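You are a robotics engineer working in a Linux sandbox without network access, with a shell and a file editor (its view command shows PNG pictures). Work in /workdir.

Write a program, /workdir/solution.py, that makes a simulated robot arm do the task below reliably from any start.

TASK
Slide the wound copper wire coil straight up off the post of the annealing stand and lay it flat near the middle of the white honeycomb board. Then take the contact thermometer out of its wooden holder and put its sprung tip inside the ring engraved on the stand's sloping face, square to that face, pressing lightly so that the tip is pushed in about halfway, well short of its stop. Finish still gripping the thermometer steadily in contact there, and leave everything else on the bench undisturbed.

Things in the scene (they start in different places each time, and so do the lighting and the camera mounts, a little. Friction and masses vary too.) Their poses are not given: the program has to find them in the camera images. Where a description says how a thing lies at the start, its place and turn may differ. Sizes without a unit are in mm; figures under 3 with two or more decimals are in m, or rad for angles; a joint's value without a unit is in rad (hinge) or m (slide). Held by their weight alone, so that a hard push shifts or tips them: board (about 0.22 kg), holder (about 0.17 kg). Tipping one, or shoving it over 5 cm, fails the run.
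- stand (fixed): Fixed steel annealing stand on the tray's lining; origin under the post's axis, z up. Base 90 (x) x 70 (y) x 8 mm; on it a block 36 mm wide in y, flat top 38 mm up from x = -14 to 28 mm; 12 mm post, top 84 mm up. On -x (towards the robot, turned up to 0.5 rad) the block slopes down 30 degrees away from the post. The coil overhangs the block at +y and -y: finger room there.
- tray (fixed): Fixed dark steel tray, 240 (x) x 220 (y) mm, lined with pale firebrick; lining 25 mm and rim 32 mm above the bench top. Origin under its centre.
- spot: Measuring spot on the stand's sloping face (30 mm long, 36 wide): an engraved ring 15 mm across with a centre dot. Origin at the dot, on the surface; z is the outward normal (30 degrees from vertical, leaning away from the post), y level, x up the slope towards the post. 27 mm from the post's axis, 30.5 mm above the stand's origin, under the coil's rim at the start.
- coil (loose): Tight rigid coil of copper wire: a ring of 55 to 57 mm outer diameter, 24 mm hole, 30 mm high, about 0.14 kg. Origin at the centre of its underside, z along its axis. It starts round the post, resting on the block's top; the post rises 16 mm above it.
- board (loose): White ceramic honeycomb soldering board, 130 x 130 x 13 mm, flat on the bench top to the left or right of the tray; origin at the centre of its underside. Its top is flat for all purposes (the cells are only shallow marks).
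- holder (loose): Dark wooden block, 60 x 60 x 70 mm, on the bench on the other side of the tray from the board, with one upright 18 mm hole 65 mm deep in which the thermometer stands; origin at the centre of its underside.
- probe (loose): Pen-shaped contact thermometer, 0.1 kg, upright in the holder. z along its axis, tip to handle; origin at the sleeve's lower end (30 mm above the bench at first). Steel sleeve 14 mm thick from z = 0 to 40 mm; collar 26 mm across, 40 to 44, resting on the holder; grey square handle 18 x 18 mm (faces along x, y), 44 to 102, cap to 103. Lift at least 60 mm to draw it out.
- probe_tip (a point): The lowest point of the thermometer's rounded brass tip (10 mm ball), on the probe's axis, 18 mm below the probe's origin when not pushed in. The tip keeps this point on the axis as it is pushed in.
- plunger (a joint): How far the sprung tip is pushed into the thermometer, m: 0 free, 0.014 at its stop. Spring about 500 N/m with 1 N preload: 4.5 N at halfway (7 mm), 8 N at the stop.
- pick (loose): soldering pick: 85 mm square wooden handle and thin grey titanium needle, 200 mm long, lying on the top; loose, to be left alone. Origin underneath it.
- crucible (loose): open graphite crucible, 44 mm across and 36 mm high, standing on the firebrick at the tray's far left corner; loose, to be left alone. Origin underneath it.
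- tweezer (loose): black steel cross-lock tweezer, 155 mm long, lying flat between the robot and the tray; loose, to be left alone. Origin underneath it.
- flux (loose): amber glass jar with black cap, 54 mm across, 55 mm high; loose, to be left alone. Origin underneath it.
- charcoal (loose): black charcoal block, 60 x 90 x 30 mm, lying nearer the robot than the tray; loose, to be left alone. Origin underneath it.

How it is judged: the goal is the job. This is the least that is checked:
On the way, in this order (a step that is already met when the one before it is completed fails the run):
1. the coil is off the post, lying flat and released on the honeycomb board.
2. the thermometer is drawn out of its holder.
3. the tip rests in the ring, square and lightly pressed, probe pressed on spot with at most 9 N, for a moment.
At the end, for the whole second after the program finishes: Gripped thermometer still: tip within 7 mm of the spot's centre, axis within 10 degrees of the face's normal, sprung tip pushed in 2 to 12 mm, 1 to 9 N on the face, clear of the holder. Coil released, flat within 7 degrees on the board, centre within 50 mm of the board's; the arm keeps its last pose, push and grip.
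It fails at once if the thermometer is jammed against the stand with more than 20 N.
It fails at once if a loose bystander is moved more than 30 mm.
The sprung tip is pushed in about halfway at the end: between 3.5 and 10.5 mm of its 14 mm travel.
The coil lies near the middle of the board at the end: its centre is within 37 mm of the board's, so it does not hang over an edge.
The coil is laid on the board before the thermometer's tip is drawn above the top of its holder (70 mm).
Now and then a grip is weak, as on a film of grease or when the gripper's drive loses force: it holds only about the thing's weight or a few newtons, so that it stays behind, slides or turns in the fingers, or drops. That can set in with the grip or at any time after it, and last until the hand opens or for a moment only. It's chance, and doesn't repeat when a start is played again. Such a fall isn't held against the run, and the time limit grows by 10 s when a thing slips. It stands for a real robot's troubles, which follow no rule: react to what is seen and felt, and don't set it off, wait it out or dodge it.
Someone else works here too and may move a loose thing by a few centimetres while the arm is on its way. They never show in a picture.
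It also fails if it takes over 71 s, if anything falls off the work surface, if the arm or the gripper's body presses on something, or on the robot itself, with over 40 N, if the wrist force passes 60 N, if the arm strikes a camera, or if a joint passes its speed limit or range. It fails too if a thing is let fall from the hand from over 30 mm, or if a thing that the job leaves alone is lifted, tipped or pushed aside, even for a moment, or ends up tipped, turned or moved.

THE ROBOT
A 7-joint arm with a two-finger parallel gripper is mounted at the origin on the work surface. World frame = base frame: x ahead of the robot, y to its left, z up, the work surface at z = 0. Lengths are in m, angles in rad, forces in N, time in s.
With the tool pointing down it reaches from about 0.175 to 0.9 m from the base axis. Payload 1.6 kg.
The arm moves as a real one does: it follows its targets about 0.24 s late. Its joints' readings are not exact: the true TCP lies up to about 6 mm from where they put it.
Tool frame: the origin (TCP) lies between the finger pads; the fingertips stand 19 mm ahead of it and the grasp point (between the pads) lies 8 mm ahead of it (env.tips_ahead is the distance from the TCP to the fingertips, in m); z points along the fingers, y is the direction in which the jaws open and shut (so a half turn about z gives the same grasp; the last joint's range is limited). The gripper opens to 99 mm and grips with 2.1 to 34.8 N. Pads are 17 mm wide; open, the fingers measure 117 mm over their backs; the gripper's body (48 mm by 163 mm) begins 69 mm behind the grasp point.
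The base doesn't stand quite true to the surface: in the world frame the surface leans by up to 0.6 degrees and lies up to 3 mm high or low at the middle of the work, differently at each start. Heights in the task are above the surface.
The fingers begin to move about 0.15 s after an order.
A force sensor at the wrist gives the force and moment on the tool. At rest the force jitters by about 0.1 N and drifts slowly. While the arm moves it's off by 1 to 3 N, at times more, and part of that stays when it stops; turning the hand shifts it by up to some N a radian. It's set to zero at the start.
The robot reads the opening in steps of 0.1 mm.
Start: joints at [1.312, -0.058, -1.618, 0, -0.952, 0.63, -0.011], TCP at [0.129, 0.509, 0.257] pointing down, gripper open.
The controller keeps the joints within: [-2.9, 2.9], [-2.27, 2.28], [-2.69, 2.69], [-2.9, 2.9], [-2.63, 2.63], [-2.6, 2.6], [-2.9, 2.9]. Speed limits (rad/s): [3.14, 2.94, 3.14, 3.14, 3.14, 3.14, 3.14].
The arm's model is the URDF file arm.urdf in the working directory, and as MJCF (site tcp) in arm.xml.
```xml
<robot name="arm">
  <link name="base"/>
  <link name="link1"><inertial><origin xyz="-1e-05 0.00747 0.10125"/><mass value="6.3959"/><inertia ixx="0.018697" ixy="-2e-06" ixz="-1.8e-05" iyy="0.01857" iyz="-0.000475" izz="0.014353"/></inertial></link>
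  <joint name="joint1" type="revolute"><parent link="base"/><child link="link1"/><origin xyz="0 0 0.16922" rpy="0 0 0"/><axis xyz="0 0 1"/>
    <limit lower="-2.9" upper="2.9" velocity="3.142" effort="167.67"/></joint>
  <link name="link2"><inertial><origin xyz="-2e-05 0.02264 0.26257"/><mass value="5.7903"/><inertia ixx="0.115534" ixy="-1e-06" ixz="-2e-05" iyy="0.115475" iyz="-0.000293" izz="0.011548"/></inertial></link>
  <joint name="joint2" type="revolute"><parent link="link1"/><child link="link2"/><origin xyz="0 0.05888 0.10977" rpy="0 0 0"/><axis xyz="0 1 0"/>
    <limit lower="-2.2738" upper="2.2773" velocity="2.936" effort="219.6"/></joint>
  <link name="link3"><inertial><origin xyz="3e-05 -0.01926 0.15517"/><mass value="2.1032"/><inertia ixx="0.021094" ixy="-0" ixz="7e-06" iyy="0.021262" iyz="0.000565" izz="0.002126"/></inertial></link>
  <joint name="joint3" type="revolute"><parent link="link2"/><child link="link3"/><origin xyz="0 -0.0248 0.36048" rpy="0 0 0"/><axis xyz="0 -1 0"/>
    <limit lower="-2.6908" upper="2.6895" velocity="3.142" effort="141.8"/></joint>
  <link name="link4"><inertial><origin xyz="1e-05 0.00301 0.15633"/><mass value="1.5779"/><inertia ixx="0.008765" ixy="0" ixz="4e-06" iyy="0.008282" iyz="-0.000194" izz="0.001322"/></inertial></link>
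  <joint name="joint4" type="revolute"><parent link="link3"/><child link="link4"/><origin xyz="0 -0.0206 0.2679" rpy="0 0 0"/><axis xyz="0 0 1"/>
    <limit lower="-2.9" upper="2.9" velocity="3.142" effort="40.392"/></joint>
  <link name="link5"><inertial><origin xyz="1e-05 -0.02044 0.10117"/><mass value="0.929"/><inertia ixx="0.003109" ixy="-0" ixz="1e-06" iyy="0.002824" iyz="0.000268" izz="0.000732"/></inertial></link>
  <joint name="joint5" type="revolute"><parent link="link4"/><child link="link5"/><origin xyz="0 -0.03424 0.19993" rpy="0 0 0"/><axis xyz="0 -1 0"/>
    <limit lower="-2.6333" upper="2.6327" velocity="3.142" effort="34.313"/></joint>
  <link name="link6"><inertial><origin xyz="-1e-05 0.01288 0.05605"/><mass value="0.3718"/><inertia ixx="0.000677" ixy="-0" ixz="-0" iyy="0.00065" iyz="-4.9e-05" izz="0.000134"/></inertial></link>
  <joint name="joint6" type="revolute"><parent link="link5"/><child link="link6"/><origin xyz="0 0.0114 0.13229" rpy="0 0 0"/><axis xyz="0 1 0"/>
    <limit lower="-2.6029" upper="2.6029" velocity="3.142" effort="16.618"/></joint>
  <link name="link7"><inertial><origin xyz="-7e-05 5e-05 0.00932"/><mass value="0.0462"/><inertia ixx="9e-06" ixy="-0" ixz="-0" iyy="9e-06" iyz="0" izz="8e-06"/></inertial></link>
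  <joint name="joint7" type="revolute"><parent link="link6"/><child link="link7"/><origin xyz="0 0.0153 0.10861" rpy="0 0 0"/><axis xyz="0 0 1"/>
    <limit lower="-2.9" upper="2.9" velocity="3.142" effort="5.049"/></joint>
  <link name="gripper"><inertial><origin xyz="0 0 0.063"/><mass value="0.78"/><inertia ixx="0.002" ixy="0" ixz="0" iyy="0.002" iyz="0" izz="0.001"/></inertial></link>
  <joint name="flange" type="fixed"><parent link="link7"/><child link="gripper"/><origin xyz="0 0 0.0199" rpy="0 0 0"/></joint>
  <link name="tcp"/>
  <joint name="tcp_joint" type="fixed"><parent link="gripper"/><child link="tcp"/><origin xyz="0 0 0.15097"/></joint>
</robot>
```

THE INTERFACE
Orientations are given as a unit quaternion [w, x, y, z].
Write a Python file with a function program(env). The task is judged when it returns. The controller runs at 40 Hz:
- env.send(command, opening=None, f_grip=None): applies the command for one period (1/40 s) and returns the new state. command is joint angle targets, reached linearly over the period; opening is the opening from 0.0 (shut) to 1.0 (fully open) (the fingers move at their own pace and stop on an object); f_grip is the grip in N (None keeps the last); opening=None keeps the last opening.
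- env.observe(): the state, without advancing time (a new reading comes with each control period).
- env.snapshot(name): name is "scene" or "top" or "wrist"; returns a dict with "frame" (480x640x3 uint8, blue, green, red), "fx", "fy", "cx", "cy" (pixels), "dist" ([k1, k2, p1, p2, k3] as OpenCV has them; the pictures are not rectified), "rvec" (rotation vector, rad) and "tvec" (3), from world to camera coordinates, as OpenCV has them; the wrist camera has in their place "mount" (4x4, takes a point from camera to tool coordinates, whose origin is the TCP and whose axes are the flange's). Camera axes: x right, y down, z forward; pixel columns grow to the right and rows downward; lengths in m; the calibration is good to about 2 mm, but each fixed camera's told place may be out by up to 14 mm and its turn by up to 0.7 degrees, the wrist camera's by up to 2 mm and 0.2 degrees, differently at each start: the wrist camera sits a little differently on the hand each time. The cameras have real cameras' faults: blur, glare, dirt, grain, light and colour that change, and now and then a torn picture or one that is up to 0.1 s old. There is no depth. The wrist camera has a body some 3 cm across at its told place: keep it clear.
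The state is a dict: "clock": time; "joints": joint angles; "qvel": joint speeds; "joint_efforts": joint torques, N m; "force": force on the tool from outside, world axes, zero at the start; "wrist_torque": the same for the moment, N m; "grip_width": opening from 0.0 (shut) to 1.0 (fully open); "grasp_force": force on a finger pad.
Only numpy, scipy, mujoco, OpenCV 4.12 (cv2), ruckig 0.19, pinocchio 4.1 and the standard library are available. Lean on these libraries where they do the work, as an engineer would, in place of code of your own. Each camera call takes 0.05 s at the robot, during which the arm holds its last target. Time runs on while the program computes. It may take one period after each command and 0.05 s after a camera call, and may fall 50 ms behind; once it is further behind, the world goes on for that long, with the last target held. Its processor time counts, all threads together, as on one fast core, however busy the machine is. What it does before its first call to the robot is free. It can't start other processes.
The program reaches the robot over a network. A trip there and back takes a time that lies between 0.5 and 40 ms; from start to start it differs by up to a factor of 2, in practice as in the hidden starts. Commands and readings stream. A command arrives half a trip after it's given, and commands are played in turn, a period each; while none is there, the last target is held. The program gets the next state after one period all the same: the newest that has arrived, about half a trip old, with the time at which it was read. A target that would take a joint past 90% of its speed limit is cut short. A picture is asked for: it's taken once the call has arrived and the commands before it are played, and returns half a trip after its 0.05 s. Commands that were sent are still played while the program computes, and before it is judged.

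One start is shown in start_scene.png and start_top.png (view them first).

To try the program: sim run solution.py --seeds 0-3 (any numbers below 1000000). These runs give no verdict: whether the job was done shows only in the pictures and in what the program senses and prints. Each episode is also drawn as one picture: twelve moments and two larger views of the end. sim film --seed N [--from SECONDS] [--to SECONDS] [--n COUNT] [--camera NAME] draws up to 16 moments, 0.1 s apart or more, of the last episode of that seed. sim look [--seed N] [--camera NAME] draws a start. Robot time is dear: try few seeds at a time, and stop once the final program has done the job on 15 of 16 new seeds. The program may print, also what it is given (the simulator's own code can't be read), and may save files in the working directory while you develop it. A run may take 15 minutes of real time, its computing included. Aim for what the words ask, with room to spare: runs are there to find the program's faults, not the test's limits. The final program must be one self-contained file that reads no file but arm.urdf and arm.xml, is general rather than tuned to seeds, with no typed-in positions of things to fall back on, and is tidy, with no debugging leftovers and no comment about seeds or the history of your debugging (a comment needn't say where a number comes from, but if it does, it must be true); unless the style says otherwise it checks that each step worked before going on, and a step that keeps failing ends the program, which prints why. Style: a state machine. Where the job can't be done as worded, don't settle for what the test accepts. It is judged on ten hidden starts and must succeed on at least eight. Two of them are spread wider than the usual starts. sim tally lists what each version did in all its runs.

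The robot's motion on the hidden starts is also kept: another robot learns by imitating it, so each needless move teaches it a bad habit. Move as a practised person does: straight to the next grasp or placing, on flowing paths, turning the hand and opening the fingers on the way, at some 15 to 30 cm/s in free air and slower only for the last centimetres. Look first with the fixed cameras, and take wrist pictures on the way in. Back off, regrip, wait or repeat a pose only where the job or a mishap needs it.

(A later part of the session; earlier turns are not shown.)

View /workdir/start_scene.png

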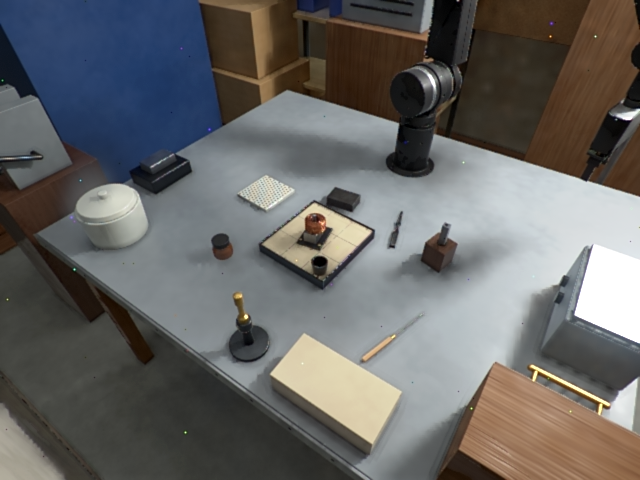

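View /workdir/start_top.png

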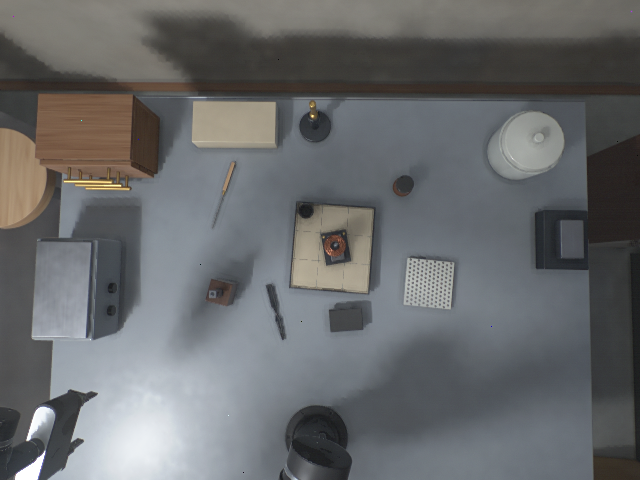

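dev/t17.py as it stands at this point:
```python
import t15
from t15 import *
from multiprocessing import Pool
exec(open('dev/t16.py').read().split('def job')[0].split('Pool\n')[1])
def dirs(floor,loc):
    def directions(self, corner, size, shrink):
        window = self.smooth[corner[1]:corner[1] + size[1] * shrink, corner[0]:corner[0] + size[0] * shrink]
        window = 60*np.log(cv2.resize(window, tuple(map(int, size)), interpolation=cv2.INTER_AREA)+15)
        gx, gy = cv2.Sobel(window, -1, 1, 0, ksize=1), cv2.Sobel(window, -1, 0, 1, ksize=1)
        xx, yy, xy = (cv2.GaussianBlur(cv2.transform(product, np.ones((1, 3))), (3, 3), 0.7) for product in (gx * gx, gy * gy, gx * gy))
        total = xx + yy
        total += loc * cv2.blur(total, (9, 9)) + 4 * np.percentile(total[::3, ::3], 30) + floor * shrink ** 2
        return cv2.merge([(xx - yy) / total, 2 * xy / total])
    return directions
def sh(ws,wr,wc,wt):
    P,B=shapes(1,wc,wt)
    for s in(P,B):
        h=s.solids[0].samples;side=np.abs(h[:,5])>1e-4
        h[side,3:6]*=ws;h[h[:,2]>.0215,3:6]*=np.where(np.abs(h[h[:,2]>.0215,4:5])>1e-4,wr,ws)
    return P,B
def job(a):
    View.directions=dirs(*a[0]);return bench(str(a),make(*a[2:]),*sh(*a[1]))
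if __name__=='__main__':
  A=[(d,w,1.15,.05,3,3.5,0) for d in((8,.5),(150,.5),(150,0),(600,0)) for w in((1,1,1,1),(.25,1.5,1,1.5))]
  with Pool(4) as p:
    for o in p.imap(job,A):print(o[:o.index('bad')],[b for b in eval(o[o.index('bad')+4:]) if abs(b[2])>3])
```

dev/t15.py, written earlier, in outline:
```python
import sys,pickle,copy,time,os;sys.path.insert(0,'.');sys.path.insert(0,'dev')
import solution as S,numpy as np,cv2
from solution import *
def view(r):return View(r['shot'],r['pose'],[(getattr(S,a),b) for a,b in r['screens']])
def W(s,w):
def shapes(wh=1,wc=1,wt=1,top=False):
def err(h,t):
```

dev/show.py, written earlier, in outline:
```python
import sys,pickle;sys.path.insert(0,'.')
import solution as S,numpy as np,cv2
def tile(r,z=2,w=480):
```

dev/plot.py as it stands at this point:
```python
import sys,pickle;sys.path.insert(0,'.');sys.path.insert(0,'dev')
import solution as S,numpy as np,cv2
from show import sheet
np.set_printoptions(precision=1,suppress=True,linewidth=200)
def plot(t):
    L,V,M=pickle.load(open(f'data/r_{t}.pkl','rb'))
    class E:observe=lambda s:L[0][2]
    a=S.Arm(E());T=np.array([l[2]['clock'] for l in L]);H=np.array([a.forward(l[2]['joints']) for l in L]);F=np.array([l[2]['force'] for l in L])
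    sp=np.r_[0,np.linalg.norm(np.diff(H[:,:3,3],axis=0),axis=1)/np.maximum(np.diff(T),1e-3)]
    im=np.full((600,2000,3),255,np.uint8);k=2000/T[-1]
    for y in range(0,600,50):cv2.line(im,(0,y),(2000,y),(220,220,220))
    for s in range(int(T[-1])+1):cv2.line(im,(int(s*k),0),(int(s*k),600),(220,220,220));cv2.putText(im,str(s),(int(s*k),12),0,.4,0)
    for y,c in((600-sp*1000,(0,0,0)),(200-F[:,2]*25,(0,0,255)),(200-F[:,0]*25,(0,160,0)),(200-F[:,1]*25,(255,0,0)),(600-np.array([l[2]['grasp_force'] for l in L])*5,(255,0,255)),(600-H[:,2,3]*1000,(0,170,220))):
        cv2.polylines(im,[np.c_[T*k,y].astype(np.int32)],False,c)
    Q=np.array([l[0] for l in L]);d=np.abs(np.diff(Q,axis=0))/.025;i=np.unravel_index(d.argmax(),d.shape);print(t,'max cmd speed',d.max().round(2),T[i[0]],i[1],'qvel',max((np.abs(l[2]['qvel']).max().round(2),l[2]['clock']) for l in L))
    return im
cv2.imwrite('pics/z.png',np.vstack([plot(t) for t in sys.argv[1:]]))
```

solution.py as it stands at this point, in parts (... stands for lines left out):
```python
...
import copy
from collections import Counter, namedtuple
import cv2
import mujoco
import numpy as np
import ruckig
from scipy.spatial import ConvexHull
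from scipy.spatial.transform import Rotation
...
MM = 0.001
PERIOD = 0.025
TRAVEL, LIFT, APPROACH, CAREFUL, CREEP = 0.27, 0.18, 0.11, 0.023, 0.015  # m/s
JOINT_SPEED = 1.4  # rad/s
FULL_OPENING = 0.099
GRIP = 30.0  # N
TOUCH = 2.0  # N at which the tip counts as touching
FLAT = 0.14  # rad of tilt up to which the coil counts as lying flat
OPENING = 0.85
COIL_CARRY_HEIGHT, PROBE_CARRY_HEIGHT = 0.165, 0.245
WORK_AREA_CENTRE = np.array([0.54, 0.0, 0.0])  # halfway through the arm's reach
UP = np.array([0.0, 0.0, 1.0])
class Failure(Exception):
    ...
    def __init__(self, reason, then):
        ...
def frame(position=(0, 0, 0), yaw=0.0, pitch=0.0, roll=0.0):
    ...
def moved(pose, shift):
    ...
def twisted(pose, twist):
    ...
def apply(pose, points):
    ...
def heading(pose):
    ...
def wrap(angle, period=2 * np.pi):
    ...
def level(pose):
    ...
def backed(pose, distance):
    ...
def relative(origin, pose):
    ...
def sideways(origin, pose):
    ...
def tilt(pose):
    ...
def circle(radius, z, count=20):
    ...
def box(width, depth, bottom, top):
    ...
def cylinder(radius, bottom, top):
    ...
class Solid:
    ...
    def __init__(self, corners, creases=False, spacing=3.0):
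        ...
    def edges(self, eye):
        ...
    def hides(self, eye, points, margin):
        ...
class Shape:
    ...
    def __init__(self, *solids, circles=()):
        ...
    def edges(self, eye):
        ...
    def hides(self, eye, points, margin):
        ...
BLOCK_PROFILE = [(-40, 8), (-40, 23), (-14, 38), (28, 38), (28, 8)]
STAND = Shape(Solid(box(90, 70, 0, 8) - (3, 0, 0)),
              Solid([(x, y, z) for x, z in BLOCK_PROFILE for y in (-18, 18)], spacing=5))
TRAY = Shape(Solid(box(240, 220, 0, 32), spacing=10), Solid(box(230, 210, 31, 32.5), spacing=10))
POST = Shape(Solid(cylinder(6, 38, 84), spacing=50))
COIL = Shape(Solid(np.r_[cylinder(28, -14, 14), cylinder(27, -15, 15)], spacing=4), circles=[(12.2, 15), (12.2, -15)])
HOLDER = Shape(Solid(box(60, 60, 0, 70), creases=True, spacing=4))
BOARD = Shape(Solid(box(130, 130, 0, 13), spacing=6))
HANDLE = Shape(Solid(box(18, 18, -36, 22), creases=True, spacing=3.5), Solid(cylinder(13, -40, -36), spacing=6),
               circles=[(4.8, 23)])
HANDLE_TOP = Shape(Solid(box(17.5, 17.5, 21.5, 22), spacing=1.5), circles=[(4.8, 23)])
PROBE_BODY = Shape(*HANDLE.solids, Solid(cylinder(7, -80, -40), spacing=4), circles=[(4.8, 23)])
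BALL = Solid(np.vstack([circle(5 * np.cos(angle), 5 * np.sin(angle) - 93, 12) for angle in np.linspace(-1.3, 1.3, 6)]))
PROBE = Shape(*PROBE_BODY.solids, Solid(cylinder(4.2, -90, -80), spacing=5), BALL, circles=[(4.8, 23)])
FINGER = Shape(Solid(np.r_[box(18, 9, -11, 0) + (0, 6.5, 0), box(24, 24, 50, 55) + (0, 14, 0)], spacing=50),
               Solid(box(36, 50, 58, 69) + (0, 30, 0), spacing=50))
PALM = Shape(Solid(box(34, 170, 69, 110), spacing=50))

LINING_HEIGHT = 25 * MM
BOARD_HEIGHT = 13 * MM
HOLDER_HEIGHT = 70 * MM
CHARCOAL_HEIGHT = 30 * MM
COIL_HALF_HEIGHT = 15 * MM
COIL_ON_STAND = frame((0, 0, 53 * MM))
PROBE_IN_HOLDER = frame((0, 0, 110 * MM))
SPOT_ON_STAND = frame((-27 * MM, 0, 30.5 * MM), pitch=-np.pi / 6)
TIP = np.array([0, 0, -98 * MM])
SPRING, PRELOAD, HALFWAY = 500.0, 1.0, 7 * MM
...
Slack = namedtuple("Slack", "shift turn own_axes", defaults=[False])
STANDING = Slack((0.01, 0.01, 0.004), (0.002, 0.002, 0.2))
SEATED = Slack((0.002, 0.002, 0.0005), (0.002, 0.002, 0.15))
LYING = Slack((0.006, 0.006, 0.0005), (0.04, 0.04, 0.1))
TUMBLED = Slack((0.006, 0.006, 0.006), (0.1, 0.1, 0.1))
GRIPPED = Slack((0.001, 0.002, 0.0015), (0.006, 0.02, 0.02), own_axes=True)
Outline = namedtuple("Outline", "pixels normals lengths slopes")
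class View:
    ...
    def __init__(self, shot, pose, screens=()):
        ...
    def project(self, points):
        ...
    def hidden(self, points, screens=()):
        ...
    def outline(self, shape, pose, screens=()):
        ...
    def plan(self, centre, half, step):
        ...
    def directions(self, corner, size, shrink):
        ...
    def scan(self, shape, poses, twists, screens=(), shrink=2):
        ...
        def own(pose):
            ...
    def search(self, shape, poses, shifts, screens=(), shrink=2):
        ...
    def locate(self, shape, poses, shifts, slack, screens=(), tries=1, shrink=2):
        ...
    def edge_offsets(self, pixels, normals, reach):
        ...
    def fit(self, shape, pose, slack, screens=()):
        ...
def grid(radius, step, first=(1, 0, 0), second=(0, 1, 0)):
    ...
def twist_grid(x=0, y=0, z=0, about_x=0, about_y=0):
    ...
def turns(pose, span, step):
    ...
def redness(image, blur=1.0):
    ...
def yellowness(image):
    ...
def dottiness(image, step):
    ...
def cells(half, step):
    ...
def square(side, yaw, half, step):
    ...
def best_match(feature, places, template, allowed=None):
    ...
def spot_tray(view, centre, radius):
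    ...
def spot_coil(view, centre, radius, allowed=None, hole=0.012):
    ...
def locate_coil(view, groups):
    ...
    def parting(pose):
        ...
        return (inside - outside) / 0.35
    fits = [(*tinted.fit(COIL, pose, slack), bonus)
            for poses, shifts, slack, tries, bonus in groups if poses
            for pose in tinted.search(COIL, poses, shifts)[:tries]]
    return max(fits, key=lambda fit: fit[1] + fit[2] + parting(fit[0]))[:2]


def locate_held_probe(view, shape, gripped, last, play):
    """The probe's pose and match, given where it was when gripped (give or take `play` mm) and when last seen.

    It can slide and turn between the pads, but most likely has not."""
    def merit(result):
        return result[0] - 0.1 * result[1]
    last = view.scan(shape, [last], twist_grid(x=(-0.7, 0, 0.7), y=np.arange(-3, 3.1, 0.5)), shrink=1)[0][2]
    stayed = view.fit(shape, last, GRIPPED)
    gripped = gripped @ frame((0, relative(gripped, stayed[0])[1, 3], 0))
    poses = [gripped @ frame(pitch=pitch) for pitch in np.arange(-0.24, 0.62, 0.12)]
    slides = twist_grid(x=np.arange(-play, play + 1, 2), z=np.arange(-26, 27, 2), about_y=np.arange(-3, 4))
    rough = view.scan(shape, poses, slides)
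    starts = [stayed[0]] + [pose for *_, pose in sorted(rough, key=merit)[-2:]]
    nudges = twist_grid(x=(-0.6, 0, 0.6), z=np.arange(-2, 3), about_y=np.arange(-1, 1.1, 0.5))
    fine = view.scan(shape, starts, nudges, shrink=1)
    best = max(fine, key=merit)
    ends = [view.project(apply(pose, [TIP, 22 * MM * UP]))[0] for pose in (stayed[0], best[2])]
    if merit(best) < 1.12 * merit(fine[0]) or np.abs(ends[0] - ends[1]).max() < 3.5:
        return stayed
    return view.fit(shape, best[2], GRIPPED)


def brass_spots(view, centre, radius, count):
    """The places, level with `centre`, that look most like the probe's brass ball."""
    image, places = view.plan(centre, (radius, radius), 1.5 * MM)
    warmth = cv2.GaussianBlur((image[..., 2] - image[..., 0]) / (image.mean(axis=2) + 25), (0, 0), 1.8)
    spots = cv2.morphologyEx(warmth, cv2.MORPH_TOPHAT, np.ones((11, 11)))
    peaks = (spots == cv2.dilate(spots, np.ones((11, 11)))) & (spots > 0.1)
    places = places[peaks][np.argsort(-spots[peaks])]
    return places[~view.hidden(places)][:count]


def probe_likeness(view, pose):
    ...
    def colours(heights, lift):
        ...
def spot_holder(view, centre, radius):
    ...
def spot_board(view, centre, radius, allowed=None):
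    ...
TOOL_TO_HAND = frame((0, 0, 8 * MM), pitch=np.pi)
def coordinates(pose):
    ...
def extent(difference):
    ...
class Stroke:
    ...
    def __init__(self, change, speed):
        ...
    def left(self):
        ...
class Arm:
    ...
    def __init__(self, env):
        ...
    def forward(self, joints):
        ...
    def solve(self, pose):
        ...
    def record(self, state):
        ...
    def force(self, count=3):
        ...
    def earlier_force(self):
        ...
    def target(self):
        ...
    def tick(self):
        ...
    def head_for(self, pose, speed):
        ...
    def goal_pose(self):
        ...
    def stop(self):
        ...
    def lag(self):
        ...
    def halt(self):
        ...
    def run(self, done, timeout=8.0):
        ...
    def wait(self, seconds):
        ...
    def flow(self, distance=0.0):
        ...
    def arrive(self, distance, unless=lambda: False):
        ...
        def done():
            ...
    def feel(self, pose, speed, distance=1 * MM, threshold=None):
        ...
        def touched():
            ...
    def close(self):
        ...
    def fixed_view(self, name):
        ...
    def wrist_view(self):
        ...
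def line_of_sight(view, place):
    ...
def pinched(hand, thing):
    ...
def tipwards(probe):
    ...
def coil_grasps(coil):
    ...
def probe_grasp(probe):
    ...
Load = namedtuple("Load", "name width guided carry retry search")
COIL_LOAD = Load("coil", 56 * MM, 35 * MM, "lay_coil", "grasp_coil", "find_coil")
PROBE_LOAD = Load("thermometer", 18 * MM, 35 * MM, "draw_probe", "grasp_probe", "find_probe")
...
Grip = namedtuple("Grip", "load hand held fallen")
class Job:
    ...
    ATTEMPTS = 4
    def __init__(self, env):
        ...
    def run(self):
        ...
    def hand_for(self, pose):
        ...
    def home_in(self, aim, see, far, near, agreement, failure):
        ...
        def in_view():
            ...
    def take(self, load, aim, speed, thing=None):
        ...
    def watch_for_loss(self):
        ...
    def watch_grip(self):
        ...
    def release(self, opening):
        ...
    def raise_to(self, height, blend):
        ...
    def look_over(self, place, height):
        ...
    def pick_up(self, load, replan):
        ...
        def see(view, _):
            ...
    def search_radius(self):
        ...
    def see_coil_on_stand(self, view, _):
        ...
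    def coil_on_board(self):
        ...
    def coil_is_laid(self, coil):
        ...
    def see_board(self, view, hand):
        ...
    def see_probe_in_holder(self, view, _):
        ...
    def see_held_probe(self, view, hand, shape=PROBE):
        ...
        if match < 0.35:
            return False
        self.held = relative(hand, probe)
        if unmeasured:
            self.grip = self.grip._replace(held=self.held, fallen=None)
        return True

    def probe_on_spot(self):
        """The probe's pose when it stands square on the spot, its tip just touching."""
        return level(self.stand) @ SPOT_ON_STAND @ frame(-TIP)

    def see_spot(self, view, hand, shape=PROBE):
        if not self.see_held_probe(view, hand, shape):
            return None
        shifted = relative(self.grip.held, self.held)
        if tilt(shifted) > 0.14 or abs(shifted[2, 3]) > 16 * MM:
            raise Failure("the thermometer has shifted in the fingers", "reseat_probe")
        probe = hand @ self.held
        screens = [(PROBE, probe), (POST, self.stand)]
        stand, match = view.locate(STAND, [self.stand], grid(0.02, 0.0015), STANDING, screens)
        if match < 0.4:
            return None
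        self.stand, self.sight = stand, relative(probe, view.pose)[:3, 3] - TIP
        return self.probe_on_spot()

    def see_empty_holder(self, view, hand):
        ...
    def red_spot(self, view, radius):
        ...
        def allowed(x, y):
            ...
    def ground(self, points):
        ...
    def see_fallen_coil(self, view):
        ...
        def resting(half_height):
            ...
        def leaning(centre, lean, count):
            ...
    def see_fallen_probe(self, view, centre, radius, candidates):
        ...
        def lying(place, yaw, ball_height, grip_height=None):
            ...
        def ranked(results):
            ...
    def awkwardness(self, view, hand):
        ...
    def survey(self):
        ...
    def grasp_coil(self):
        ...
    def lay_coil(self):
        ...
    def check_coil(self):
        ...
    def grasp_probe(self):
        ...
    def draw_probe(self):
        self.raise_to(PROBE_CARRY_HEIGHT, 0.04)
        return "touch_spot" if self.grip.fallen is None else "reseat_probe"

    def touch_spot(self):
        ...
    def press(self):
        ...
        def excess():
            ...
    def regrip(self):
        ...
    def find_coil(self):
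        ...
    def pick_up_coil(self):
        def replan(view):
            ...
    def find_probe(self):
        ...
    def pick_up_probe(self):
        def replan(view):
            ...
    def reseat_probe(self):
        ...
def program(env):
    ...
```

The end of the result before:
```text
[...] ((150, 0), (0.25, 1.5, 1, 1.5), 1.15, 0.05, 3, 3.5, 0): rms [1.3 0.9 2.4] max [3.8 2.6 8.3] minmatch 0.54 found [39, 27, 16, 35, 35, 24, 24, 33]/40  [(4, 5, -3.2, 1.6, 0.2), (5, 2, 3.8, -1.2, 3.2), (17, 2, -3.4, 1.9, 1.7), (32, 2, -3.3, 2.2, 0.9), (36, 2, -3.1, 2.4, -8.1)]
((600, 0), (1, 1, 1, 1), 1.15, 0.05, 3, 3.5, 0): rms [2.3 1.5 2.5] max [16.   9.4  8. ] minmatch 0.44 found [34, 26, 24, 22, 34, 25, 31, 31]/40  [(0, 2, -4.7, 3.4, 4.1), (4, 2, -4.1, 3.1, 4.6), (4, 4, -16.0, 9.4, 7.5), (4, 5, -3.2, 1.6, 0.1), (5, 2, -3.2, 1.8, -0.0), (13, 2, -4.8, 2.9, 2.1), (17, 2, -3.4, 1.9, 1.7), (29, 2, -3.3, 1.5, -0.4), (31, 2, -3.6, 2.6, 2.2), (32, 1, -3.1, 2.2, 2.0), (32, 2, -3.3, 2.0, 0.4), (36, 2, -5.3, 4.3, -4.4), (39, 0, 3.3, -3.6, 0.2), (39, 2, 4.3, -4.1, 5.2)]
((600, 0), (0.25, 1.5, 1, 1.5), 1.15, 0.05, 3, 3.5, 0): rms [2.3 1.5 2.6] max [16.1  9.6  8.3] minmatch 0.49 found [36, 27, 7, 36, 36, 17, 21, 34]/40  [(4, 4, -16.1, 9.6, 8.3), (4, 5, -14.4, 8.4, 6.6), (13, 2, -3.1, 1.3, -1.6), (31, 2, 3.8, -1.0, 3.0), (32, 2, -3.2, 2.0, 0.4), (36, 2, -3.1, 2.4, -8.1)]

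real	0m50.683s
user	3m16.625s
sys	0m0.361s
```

```bash
cd /workdir && cat > dev/t18.py <<'E'
import t17
from t15 import *
from t17 import sh,dirs
from multiprocessing import Pool
orig=View.directions
def make(margin,pen,keep,thr):
    def est(view,shape,gripped,last,play):
        def merit(r):return r[0]-pen*r[1]
        r=relative(gripped,last)
        if tilt(r)<.045 and np.linalg.norm(r[:3,3])<.006:last=gripped
        last=view.scan(shape,[last],twist_grid(y=np.arange(-3,3.1,.5)),shrink=1)[0][2]
        gripped=gripped@frame((0,relative(gripped,last)[1,3],0))
        poses=[gripped@frame(pitch=p)@frame((0,0,z*MM)) for p in np.arange(-.18,.62,.18) for z in(-21,-7,7)]
        rough=view.scan(shape,poses,twist_grid(x=np.arange(-play,play+1,2),z=np.arange(-6,7,2),about_y=np.arange(-5,6)))
        nud=twist_grid(x=np.arange(-1.5,1.6,.75),z=np.arange(-3,4),about_y=np.arange(-1,1.1,.5))
        fine=view.scan(shape,[last]+[p for *_,p in sorted(rough,key=merit)[-keep:]],nud,shrink=1)
        best=max(fine,key=merit)
        ends=[view.project(apply(p,[TIP,22*MM*UP]))[0] for p in(fine[0][2],best[2])]
        if merit(best)<margin*merit(fine[0]) or np.abs(ends[0]-ends[1]).max()<thr:
            f=view.fit(shape,fine[0][2],GRIPPED)
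            return f if len(shape.solids)>3 else (L[0],f[1])
        return view.fit(shape,best[2],GRIPPED)
    L=[0]
    def e(view,shape,gripped,last,play):
        L[0]=last;return est(view,shape,gripped,last,play)
    return e
def job(a):
    View.directions=dirs(*a[0]) if a[0] else orig;t=time.process_time();o=bench(str(a),make(*a[2:]),*sh(*a[1]));return f'{(time.process_time()-t)/440:.3f} '+o
if __name__=='__main__':
  A=[(d,w,m,.05,3,3.5) for d in(None,(150,.5)) for w in((1,1,1,1),(.25,1.5,1,1.5),(.5,2,1,1.5)) for m in(1.12,1.2)]
  with Pool(4) as p:
    for o in p.imap(job,A):print(o[:o.index('bad')],[b for b in eval(o[o.index('bad')+4:]) if abs(b[2])>2.7])
E
time python dev/t18.py
```

```text
0.028 (None, (1, 1, 1, 1), 1.12, 0.05, 3, 3.5): rms [1.5 1.4 2.9] max [ 5.4  5.3 13.1] minmatch 0.52 found [36, 31, 36, 24, 35, 35, 33, 35]/40  [(0, 1, -3.1, 2.3, 3.1), (0, 2, -3.1, 2.3, 3.1), (4, 5, -4.7, 2.8, 2.5), (5, 2, 5.4, -5.3, 13.1), (14, 1, 3.0, -4.0, 3.1), (14, 2, 3.0, -4.0, 3.1), (31, 2, -3.8, 2.9, 3.1), (38, 1, 3.7, -4.2, 6.1), (38, 3, 4.1, -4.5, 3.1)]
0.028 (None, (1, 1, 1, 1), 1.2, 0.05, 3, 3.5): rms [1.2 0.9 2.4] max [2.7 2.2 8. ] minmatch 0.46 found [39, 31, 36, 18, 35, 35, 33, 34]/40  []
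0.030 (None, (0.25, 1.5, 1, 1.5), 1.12, 0.05, 3, 3.5): rms [1.1 0.9 2.5] max [5.9 4.  8.3] minmatch 0.54 found [38, 28, 33, 34, 30, 22, 23, 36]/40  [(13, 2, -5.9, 4.0, 5.0)]
0.027 (None, (0.25, 1.5, 1, 1.5), 1.2, 0.05, 3, 3.5): rms [1.  0.8 2.4] max [2.5 1.9 8.3] minmatch 0.54 found [38, 28, 33, 30, 30, 22, 23, 35]/40  []
0.026 (None, (0.5, 2, 1, 1.5), 1.12, 0.05, 3, 3.5): rms [1.1 0.9 2.5] max [6.2 4.2 8.1] minmatch 0.57 found [37, 27, 32, 33, 33, 25, 31, 36]/40  [(13, 2, -6.2, 4.2, 4.9)]
0.027 (None, (0.5, 2, 1, 1.5), 1.2, 0.05, 3, 3.5): rms [1.  0.8 2.4] max [2.6 1.9 8.1] minmatch 0.57 found [37, 25, 32, 27, 33, 25, 31, 36]/40  []
0.026 ((150, 0.5), (1, 1, 1, 1), 1.12, 0.05, 3, 3.5): rms [1.6 1.3 2.6] max [5.2 4.6 8. ] minmatch 0.42 found [37, 34, 34, 28, 36, 35, 35, 36]/40  [(0, 2, -4.7, 3.4, 4.0), (4, 5, -4.6, 2.8, 2.4), (13, 2, -5.2, 2.9, 1.2), (29, 2, -2.9, 1.5, 0.5), (31, 2, -4.9, 3.9, 5.6), (32, 1, -3.1, 2.2, 2.0), (32, 2, -3.1, 2.2, 2.0), (36, 2, 5.0, -4.6, 4.9), (39, 0, 2.9, -3.3, 0.5), (39, 1, 3.7, -4.0, 3.6), (39, 2, 3.7, -4.0, 3.6)]
0.026 ((150, 0.5), (1, 1, 1, 1), 1.2, 0.05, 3, 3.5): rms [1.5 1.1 2.6] max [5.  4.6 8. ] minmatch 0.42 found [38, 35, 34, 20, 36, 34, 35, 36]/40  [(0, 2, -4.7, 3.4, 4.0), (4, 5, -4.6, 2.8, 2.4), (29, 2, -2.9, 1.5, 0.5), (31, 2, -4.9, 3.9, 5.6), (32, 1, -3.1, 2.2, 2.0), (32, 2, -3.1, 2.2, 2.0), (36, 2, 5.0, -4.6, 4.9)]
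0.025 ((150, 0.5), (0.25, 1.5, 1, 1.5), 1.12, 0.05, 3, 3.5): rms [1.7 1.1 2.4] max [14.3  7.7  8. ] minmatch 0.54 found [39, 37, 38, 35, 33, 24, 25, 35]/40  [(4, 5, -3.2, 1.6, 0.2), (13, 2, -14.3, 7.7, 3.3)]
0.026 ((150, 0.5), (0.25, 1.5, 1, 1.5), 1.2, 0.05, 3, 3.5): rms [1.7 1.1 2.5] max [14.3  7.7  8. ] minmatch 0.52 found [39, 37, 38, 34, 33, 24, 24, 34]/40  [(13, 2, -14.3, 7.7, 3.3)]
0.029 ((150, 0.5), (0.5, 2, 1, 1.5), 1.12, 0.05, 3, 3.5): rms [2.6 1.6 2.7] max [15.6  9.   8. ] minmatch 0.44 found [37, 36, 38, 36, 37, 25, 30, 36]/40  [(4, 4, -15.6, 9.0, 6.5), (4, 5, -15.6, 9.0, 6.5), (13, 2, -14.2, 7.9, 4.3), (17, 2, -4.5, 2.8, 3.4), (31, 2, -4.5, 3.7, 5.8)]
0.027 ((150, 0.5), (0.5, 2, 1, 1.5), 1.2, 0.05, 3, 3.5): rms [2.2 1.4 2.6] max [15.6  9.   8. ] minmatch 0.55 found [37, 35, 38, 32, 37, 25, 30, 36]/40  [(4, 4, -15.6, 9.0, 6.5), (4, 5, -15.6, 9.0, 6.5)]

real	0m38.412s
user	2m24.845s
sys	0m0.386s
```

```bash
cd /workdir && cat > dev/t19.py <<'E'
from t18 import *
rng=np.random.default_rng(0)
def degrade():
    for k,R in list(D):
        N=[]
        for v,h,p in R:
            w=copy.copy(v);w.image=np.clip(cv2.GaussianBlur(v.image.astype(np.float32),(0,0),.9)*.75+rng.normal(0,3,v.image.shape),0,255).astype(np.uint8)
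            w.smooth=cv2.GaussianBlur(w.image.astype(np.float32),(5,5),.9);N.append((w,h,p))
        D.append((k,N))
degrade()
A=[(None,w,m,.05,4,3.5) for w in((1,1,1,1),(1,1,1,1.5),(.25,1.5,1,1.5),(.5,1,1,1.25)) for m in(1.2,1.3)]
with Pool(4) as p:
    for o in p.imap(job,A):print(o[:o.index('bad')],[b for b in eval(o[o.index('bad')+4:]) if abs(b[2])>3])
E
time python dev/t19.py
```

```text
0.054 (None, (1, 1, 1, 1), 1.2, 0.05, 4, 3.5): rms [1.3 1.  2.5] max [4.6 3.3 8.2] minmatch 0.34 found [78, 60, 67, 34, 71, 71, 68, 69]/80  [(0, 2, -4.6, 3.3, 4.0), (29, 2, -3.3, 1.4, -0.7), (38, 2, -3.1, 2.6, 4.8)]
0.056 (None, (1, 1, 1, 1), 1.3, 0.05, 4, 3.5): rms [1.2 0.9 2.5] max [3.1 2.6 8.2] minmatch 0.34 found [78, 62, 67, 28, 71, 67, 68, 67]/80  [(38, 2, -3.1, 2.6, 4.8)]
0.055 (None, (1, 1, 1, 1.5), 1.2, 0.05, 4, 3.5): rms [1.1 0.9 2.5] max [5.  4.5 8.3] minmatch 0.33 found [76, 61, 63, 35, 68, 69, 70, 71]/80  [(36, 2, 5.0, -4.5, 4.9)]
0.053 (None, (1, 1, 1, 1.5), 1.3, 0.05, 4, 3.5): rms [1.  0.8 2.5] max [2.8 2.2 8.3] minmatch 0.33 found [78, 63, 63, 29, 68, 68, 70, 67]/80  []
0.060 (None, (0.25, 1.5, 1, 1.5), 1.2, 0.05, 4, 3.5): rms [1.1 0.8 2.5] max [5.7 4.  8.3] minmatch 0.52 found [74, 57, 68, 64, 64, 46, 50, 70]/80  [(13, 2, -5.7, 4.0, 4.9), (39, 0, 3.3, -3.5, -0.1)]
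0.055 (None, (0.25, 1.5, 1, 1.5), 1.3, 0.05, 4, 3.5): rms [1.1 0.8 2.5] max [5.7 4.  8.3] minmatch 0.52 found [74, 55, 68, 51, 64, 46, 48, 70]/80  [(13, 2, -5.7, 4.0, 4.9)]
0.053 (None, (0.5, 1, 1, 1.25), 1.2, 0.05, 4, 3.5): rms [1.2 0.9 2.5] max [5.8 4.7 8.5] minmatch 0.47 found [76, 64, 67, 52, 68, 58, 50, 68]/80  [(13, 2, -4.3, 2.3, 0.4), (4, 5, -3.5, 1.7, 0.2), (5, 2, -5.8, 4.7, 8.5), (13, 2, -4.1, 2.2, 0.3)]
0.056 (None, (0.5, 1, 1, 1.25), 1.3, 0.05, 4, 3.5): rms [1.1 0.8 2.5] max [4.3 2.3 8.2] minmatch 0.51 found [75, 64, 67, 39, 68, 58, 50, 67]/80  [(13, 2, -4.3, 2.3, 0.4), (13, 2, -4.1, 2.2, 0.3)]

real	0m53.509s
user	3m17.889s
sys	0m1.266s
```

```bash
cd /workdir && cp solution.py dev/sol_v68.py && python - <<'E'
s=open('solution.py').read()
def rep(a,b):
    global s
    assert s.count(a)==1,(a,s.count(a))
    s=s.replace(a,b)
i=s.index("def locate_held_probe");j=s.index("def brass_spots")
s=s[:i]+'''def locate_held_probe(view, shape, gripped, last, sure):
    """The probe's pose and match, given where it was when gripped (`sure`, or a guess) and when last seen.

    It can slide and turn between the pads, but most likely has not, so another pose must fit clearly better."""
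    def merit(result):
        return result[0] - 0.05 * result[1]
    last = view.scan(shape, [last], twist_grid(y=np.arange(-3, 3.1, 0.5)), shrink=1)[0][2]
    gripped = gripped @ frame((0, relative(gripped, last)[1, 3], 0))
    poses = [backed(gripped @ frame(pitch=pitch), slide * MM)
             for pitch in np.arange(-0.18, 0.62, 0.18) for slide in (-21, -7, 7)]
    play = 2 if sure else 10
    slides = twist_grid(x=np.arange(-play, play + 1, 2), z=np.arange(-6, 7, 2), about_y=np.arange(-5, 6))
    rivals = [pose for *_, pose in sorted(view.scan(shape, poses, slides), key=merit)[-4:]]
    nudges = twist_grid(x=np.arange(-1.5, 1.6, 0.75), z=np.arange(-3, 4), about_y=np.arange(-1, 1.1, 0.5))
    results = view.scan(shape, [gripped, last, *rivals], nudges, shrink=1)
    best = results[0]
    for rival, margin in ((results[1], 1.08), (max(results, key=merit), 1.2 if sure else 1.0)):
        if merit(rival) > margin * merit(best):
            best = rival
    return view.fit(shape, best[2], GRIPPED)


'''+s[j:]
i=s.index("HANDLE = Shape(");j=s.index("FINGER = Shape(")
print(s[i:j])
open('solution.py','w').write(s)
E
grep -n "PROBE_BODY\|(PROBE\b\|=PROBE\b\|HANDLE\b" solution.py
```

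```text
HANDLE = Shape(Solid(box(18, 18, -36, 22), creases=True, spacing=3.5), Solid(cylinder(13, -40, -36), spacing=6),
               circles=[(4.8, 23)])
HANDLE_TOP = Shape(Solid(box(17.5, 17.5, 21.5, 22), spacing=1.5), circles=[(4.8, 23)])
PROBE_BODY = Shape(*HANDLE.solids, Solid(cylinder(7, -80, -40), spacing=4), circles=[(4.8, 23)])
BALL = Solid(np.vstack([circle(5 * np.cos(angle), 5 * np.sin(angle) - 93, 12) for angle in np.linspace(-1.3, 1.3, 6)]))
PROBE = Shape(*PROBE_BODY.solids, Solid(cylinder(4.2, -90, -80), spacing=5), BALL, circles=[(4.8, 23)])

173:HANDLE = Shape(Solid(box(18, 18, -36, 22), creases=True, spacing=3.5), Solid(cylinder(13, -40, -36), spacing=6),
176:PROBE_BODY = Shape(*HANDLE.solids, Solid(cylinder(7, -80, -40), spacing=4), circles=[(4.8, 23)])
178:PROBE = Shape(*PROBE_BODY.solids, Solid(cylinder(4.2, -90, -80), spacing=5), BALL, circles=[(4.8, 23)])
927:        holder, match = view.fit(HOLDER, holder, STANDING, [(HANDLE, holder @ PROBE_IN_HOLDER)])
936:    def see_held_probe(self, view, hand, shape=PROBE):
951:    def see_spot(self, view, hand, shape=PROBE):
958:        screens = [(PROBE, probe), (POST, self.stand)]
969:        screens = [(PROBE, hand @ self.held)]
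1035:            rough += [(result, place) for result in view.scan(PROBE, poses, wobble)]
1041:            fine += [(result, place) for result in view.scan(PROBE, poses, wobble / 2, shrink=1)]
1045:        probe, match = view.fit(PROBE, probe, LYING)
1154:        if self.see_spot(*arm.wrist_view(), PROBE_BODY) is not None:
```

```bash
cd /workdir && python - <<'E'
s=open('solution.py').read()
def rep(a,b):
    global s
    assert s.count(a)==1,(a,s.count(a))
    s=s.replace(a,b)
i=s.index("HANDLE = Shape(");j=s.index("FINGER = Shape(")
s=s[:i]+'''COLLAR, SLEEVE = Solid(cylinder(13, -40, -36), spacing=6), Solid(cylinder(7, -80, -40), spacing=4)
PLUNGER = Solid(cylinder(4.2, -90, -80), spacing=5)
BALL = Solid(np.vstack([circle(5 * np.cos(angle), 5 * np.sin(angle) - 93, 12) for angle in np.linspace(-1.3, 1.3, 6)]))
HANDLE = Shape(Solid(box(18, 18, -36, 22), creases=True, spacing=3.5), COLLAR)
HANDLE_TOP = Shape(Solid(box(17.5, 17.5, 21.5, 22), spacing=1.5), circles=[(4.8, 23)])
PROBE = Shape(*HANDLE.solids, SLEEVE, PLUNGER, BALL, circles=[(4.8, 23)])
# In the hand's shadow only the probe's outline can be trusted, and once pressed it hides its tip.
PRESSED_PROBE = Shape(Solid(box(18, 18, -36, 22), spacing=3.5), COLLAR, SLEEVE)
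HELD_PROBE = Shape(*PRESSED_PROBE.solids, PLUNGER, BALL)
'''+s[j:]
i=s.index("    def see_held_probe");j=s.index("    def probe_on_spot")
s=s[:i]+'''    def see_held_probe(self, view, hand, pressed=False):
        """Measure how the probe sits in the fingers; True if it could be seen."""
        sure, last = self.grip.fallen is None, hand @ self.held
        shape = PRESSED_PROBE if pressed else HELD_PROBE
        probe, match = locate_held_probe(view, shape, hand @ self.grip.held, last, sure)
        if match < 0.3:
            return False
        # Without the tip in sight, only a large change is to be believed.
        change = relative(last, probe)
        if not pressed or tilt(change) > 0.09 or abs(change[2, 3]) > 12 * MM:
            self.held = relative(hand, probe)
        if not sure:
            self.grip = self.grip._replace(held=self.held, fallen=None)
        return True

'''+s[j:]
rep('''    def see_spot(self, view, hand, shape=PROBE):
        if not self.see_held_probe(view, hand, shape):''','''    def see_spot(self, view, hand, pressed=False):
        if not self.see_held_probe(view, hand, pressed):''')
rep("*arm.wrist_view(), PROBE_BODY)","*arm.wrist_view(), pressed=True)")
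open('solution.py','w').write(s)
E
cat > dev/t20.py <<'E'
from t15 import *
exec(open('dev/t19.py').read().split('A=[')[0].split('import *\n')[1])
def est(v,shape,g,last,play):
    p,m=locate_held_probe(v,shape,g,last,True);c=relative(last,p)
    return (p if shape is HELD_PROBE or tilt(c)>.09 or abs(c[2,3])>.012 else last),m
o=bench('new',est,HELD_PROBE,PRESSED_PROBE);print(o[:o.index('bad')],[b for b in eval(o[o.index('bad')+4:]) if abs(b[2])>2.6])
# the natural slip
ims=[];h=np.eye(4)
from show import tile,sheet
for r in G[19][1][:8]:
    hand=r['screens'][0][1];n='PRESSED_PROBE' if r['state']=='press' else 'HELD_PROBE'
    p,m=est(view(r),getattr(S,n),hand,hand@h,2);h=relative(hand,p);c=coordinates(h);print(r['t'],c[:3]*1e3,np.degrees(c[4]),m)
    ims.append(tile(dict(r,fits=[(n,p,p,m,[])])))
# picked up after a fall
for t in('dacf','0e99','dd45','937e'):
    L,V,M=pickle.load(open(f'data/r_{t}.pkl','rb'));g=None
    for r in [r for r in V if r['state']=='reseat_probe' and r['t']>22 and r['fits']][:2]:
        hand=r['screens'][0][1];r['screens']=r['screens'][:3];sure=g is not None
        if not sure:g=h=relative(hand,r['fits'][0][1])
        p,m=locate_held_probe(view(r),HELD_PROBE,hand@g,hand@h,sure);h=relative(hand,p);g=g if sure else h
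        old=relative(hand,[f for f in r['fits'] if f[0]=='PROBE'][-1][2])
        print(t,coordinates(h)[:3]*1e3,np.degrees(coordinates(h)[4]).round(1),round(m,2),'tip vs old',(apply(h,TIP)-apply(old,TIP))*1e3)
        ims.append(tile(dict(r,fits=[('HELD_PROBE',p,p,m,[])])))
sheet(ims)
E
python dev/t20.py
```

View /workdir/pics/z.png

```text
new: rms [1.2 0.9 2.3] max [3.1 2.2 8.2] minmatch 0.41 found [78, 60, 67, 35, 71, 71, 68, 69]/80  [(32, 1, -3.1, 2.2, 2.0), (32, 2, -3.1, 2.2, 2.0), (4, 3, -2.8, 1.4, -0.1), (38, 2, -2.8, 2.2, 3.8)]
27.0083 [-1.5 -0.8 -1.9] -0.054428758377666135 0.6842179383033923
27.4917 [ 0.9 -0.5  3.1] 6.101604594429115 0.7682223557817316
30.675 [ 0.9 -0.5  3.1] 6.101604594429115 0.713079616976523
31.9333 [-2.5 -0.2  7. ] 13.715502734387162 0.7610321753354086
32.2583 [-3.6 -0.2  5.6] 12.756627735425617 0.788715130178271
32.4917 [-3.5 -0.3  5.8] 13.518350135118386 0.6657062066675598
32.725 [-2.2 -0.4  7.8] 14.09830316645776 0.6934891658272939
32.9583 [-0.8 -0.5  9.5] 14.31580393133443 0.6921577536756076
dacf [-10.1  -0.6   5.7] -49.9 0.74 tip vs old [-0.8  0.1  0.3]
dacf [-11.   -0.4   4.7] -50.9 0.7 tip vs old [ 0.  -0.2  1.3]
0e99 [-15.   -0.5  -4.9] -71.0 0.53 tip vs old [ 5.3 -0.4  9.2]
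0e99 [-15.4   0.2  -5.3] -63.4 0.57 tip vs old [-0.2  0.1 -3.1]
dd45 [-14.6  -1.   -4.7] -70.0 0.51 tip vs old [ 4.6 -0.2  7.8]
dd45 [-15.3  -0.8  -4.9] -64.1 0.45 tip vs old [-0.3  0.4 -2.8]
937e [ -8.    0.  -15.3] -66.3 0.6 tip vs old [ 0.5  0.1 -1.6]
937e [ -7.9  -0.  -15.9] -65.8 0.62 tip vs old [ 0.1  0.2 -2.6]
```

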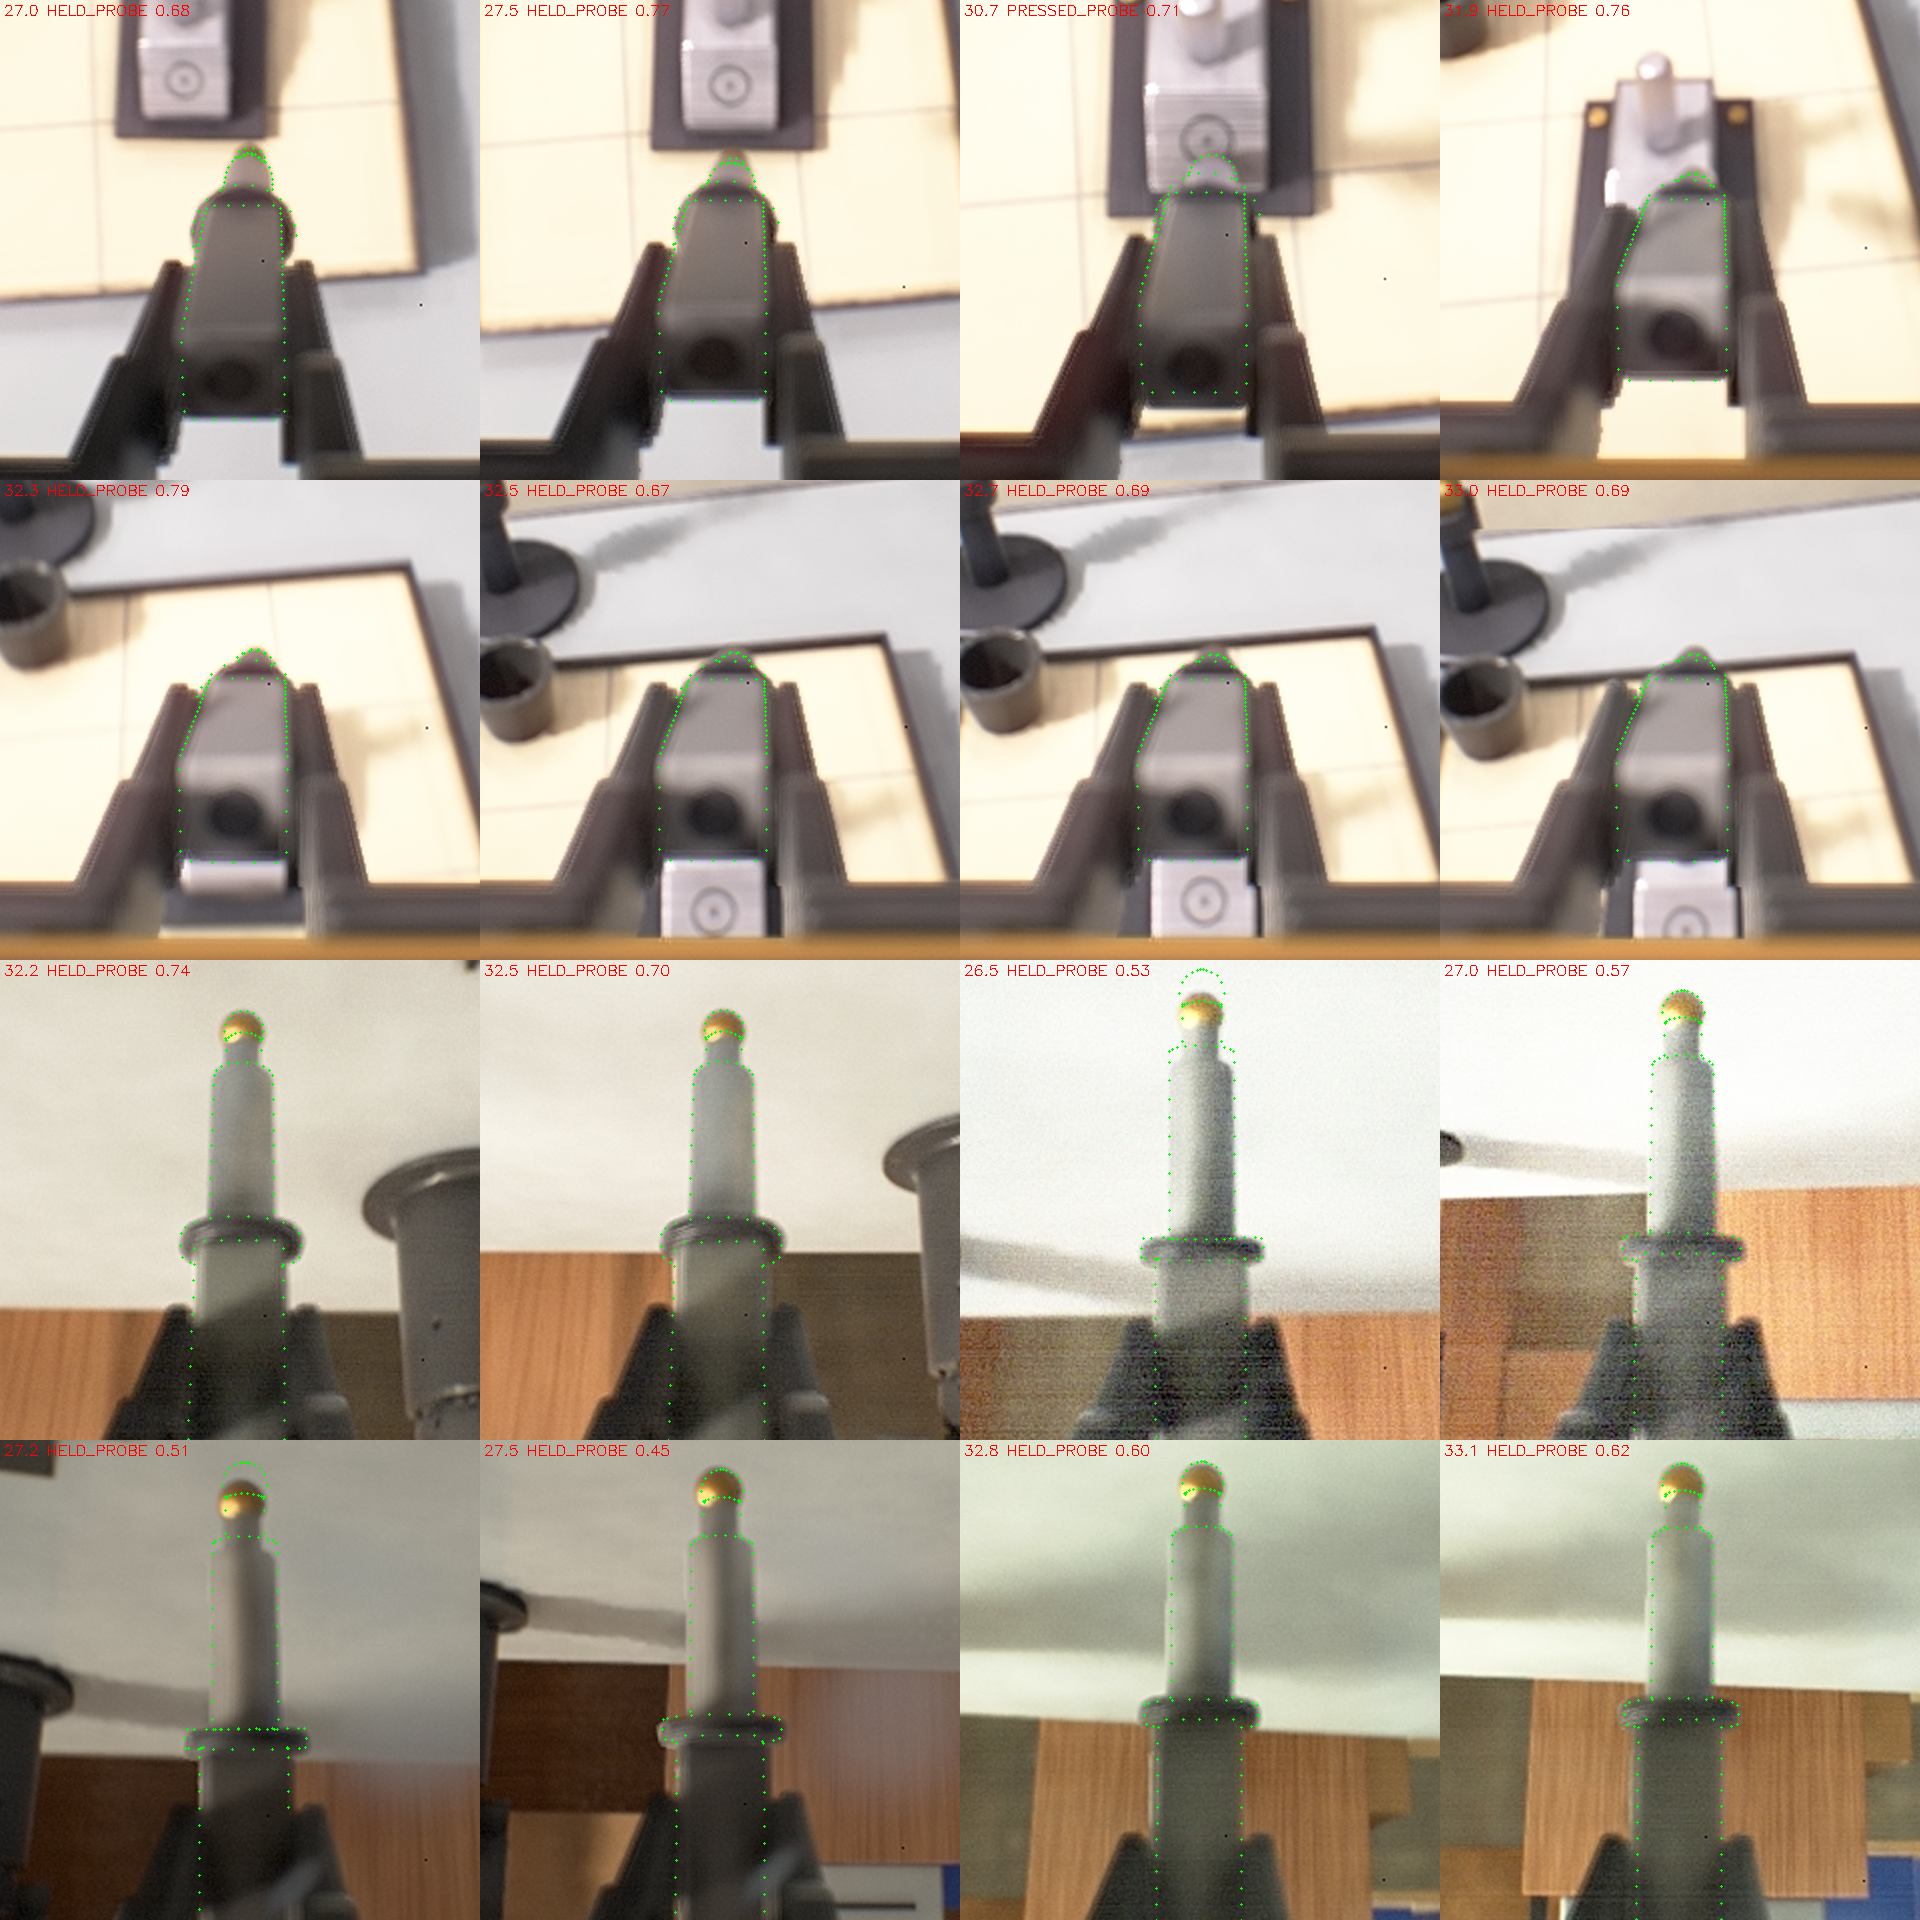

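```bash
cd /workdir && python - <<'E'
s=open('solution.py').read()
def rep(a,b):
    global s
    assert s.count(a)==1,(a,s.count(a))
    s=s.replace(a,b)
rep("1.2 if sure else 1.0","1.2")
rep("tilt(shifted) > 0.14","tilt(shifted) > 0.09")
rep("tilt(change) > 0.09 or","tilt(change) > 0.07 or")
open('solution.py','w').write(s)
E
sed -i 's/tilt(c)>.09/tilt(c)>.07/' dev/t20.py; python dev/t20.py | grep -v "^[23]"; sim run dev/rec.py --seeds 101 | grep -v drawn
```

```text
new: rms [1.2 0.9 2.3] max [3.1 2.2 8.2] minmatch 0.41 found [78, 60, 67, 35, 71, 71, 68, 69]/80  [(32, 1, -3.1, 2.2, 2.0), (32, 2, -3.1, 2.2, 2.0), (4, 3, -2.8, 1.4, -0.1), (38, 2, -2.8, 2.2, 3.8)]
dacf [-10.5  -0.7   4.7] -50.6 0.74 tip vs old [-0.5  0.1  0.2]
dacf [-11.   -0.4   4.4] -50.8 0.64 tip vs old [-0.1 -0.1  0.9]
0e99 [-13.4  -0.3   1.9] -60.8 0.62 tip vs old [-0.2 -0.  -0.1]
0e99 [-12.2  -0.1  -0.5] -59.4 0.57 tip vs old [-0.2  0.1 -4.3]
dd45 [-14.6  -1.   -4.7] -70.0 0.51 tip vs old [ 4.6 -0.2  7.8]
dd45 [-15.3  -0.8  -4.9] -64.1 0.45 tip vs old [-0.3  0.4 -2.8]
937e [-4.7  0.  -4.7] -61.5 0.61 tip vs old [0.2 0.  1.4]
937e [-4.7  0.1 -2.8] -61.3 0.54 tip vs old [-0.1 -0.   3.7]
seed 101: ran (22.29 s)
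  peaks (forces smoothed over 0.04 s; joint_speed as a share of its limit): {'wrist_N': 18.85, 'joint_speed': 0.35}
  printed:
    20.9 s: done.
    tag e8ea survey@0.0 grasp_coil@0.1 lay_coil@5.1 check_coil@9.6 grasp_probe@9.7 draw_probe@15.1 touch_spot@15.8 press@19.4
1 run
```

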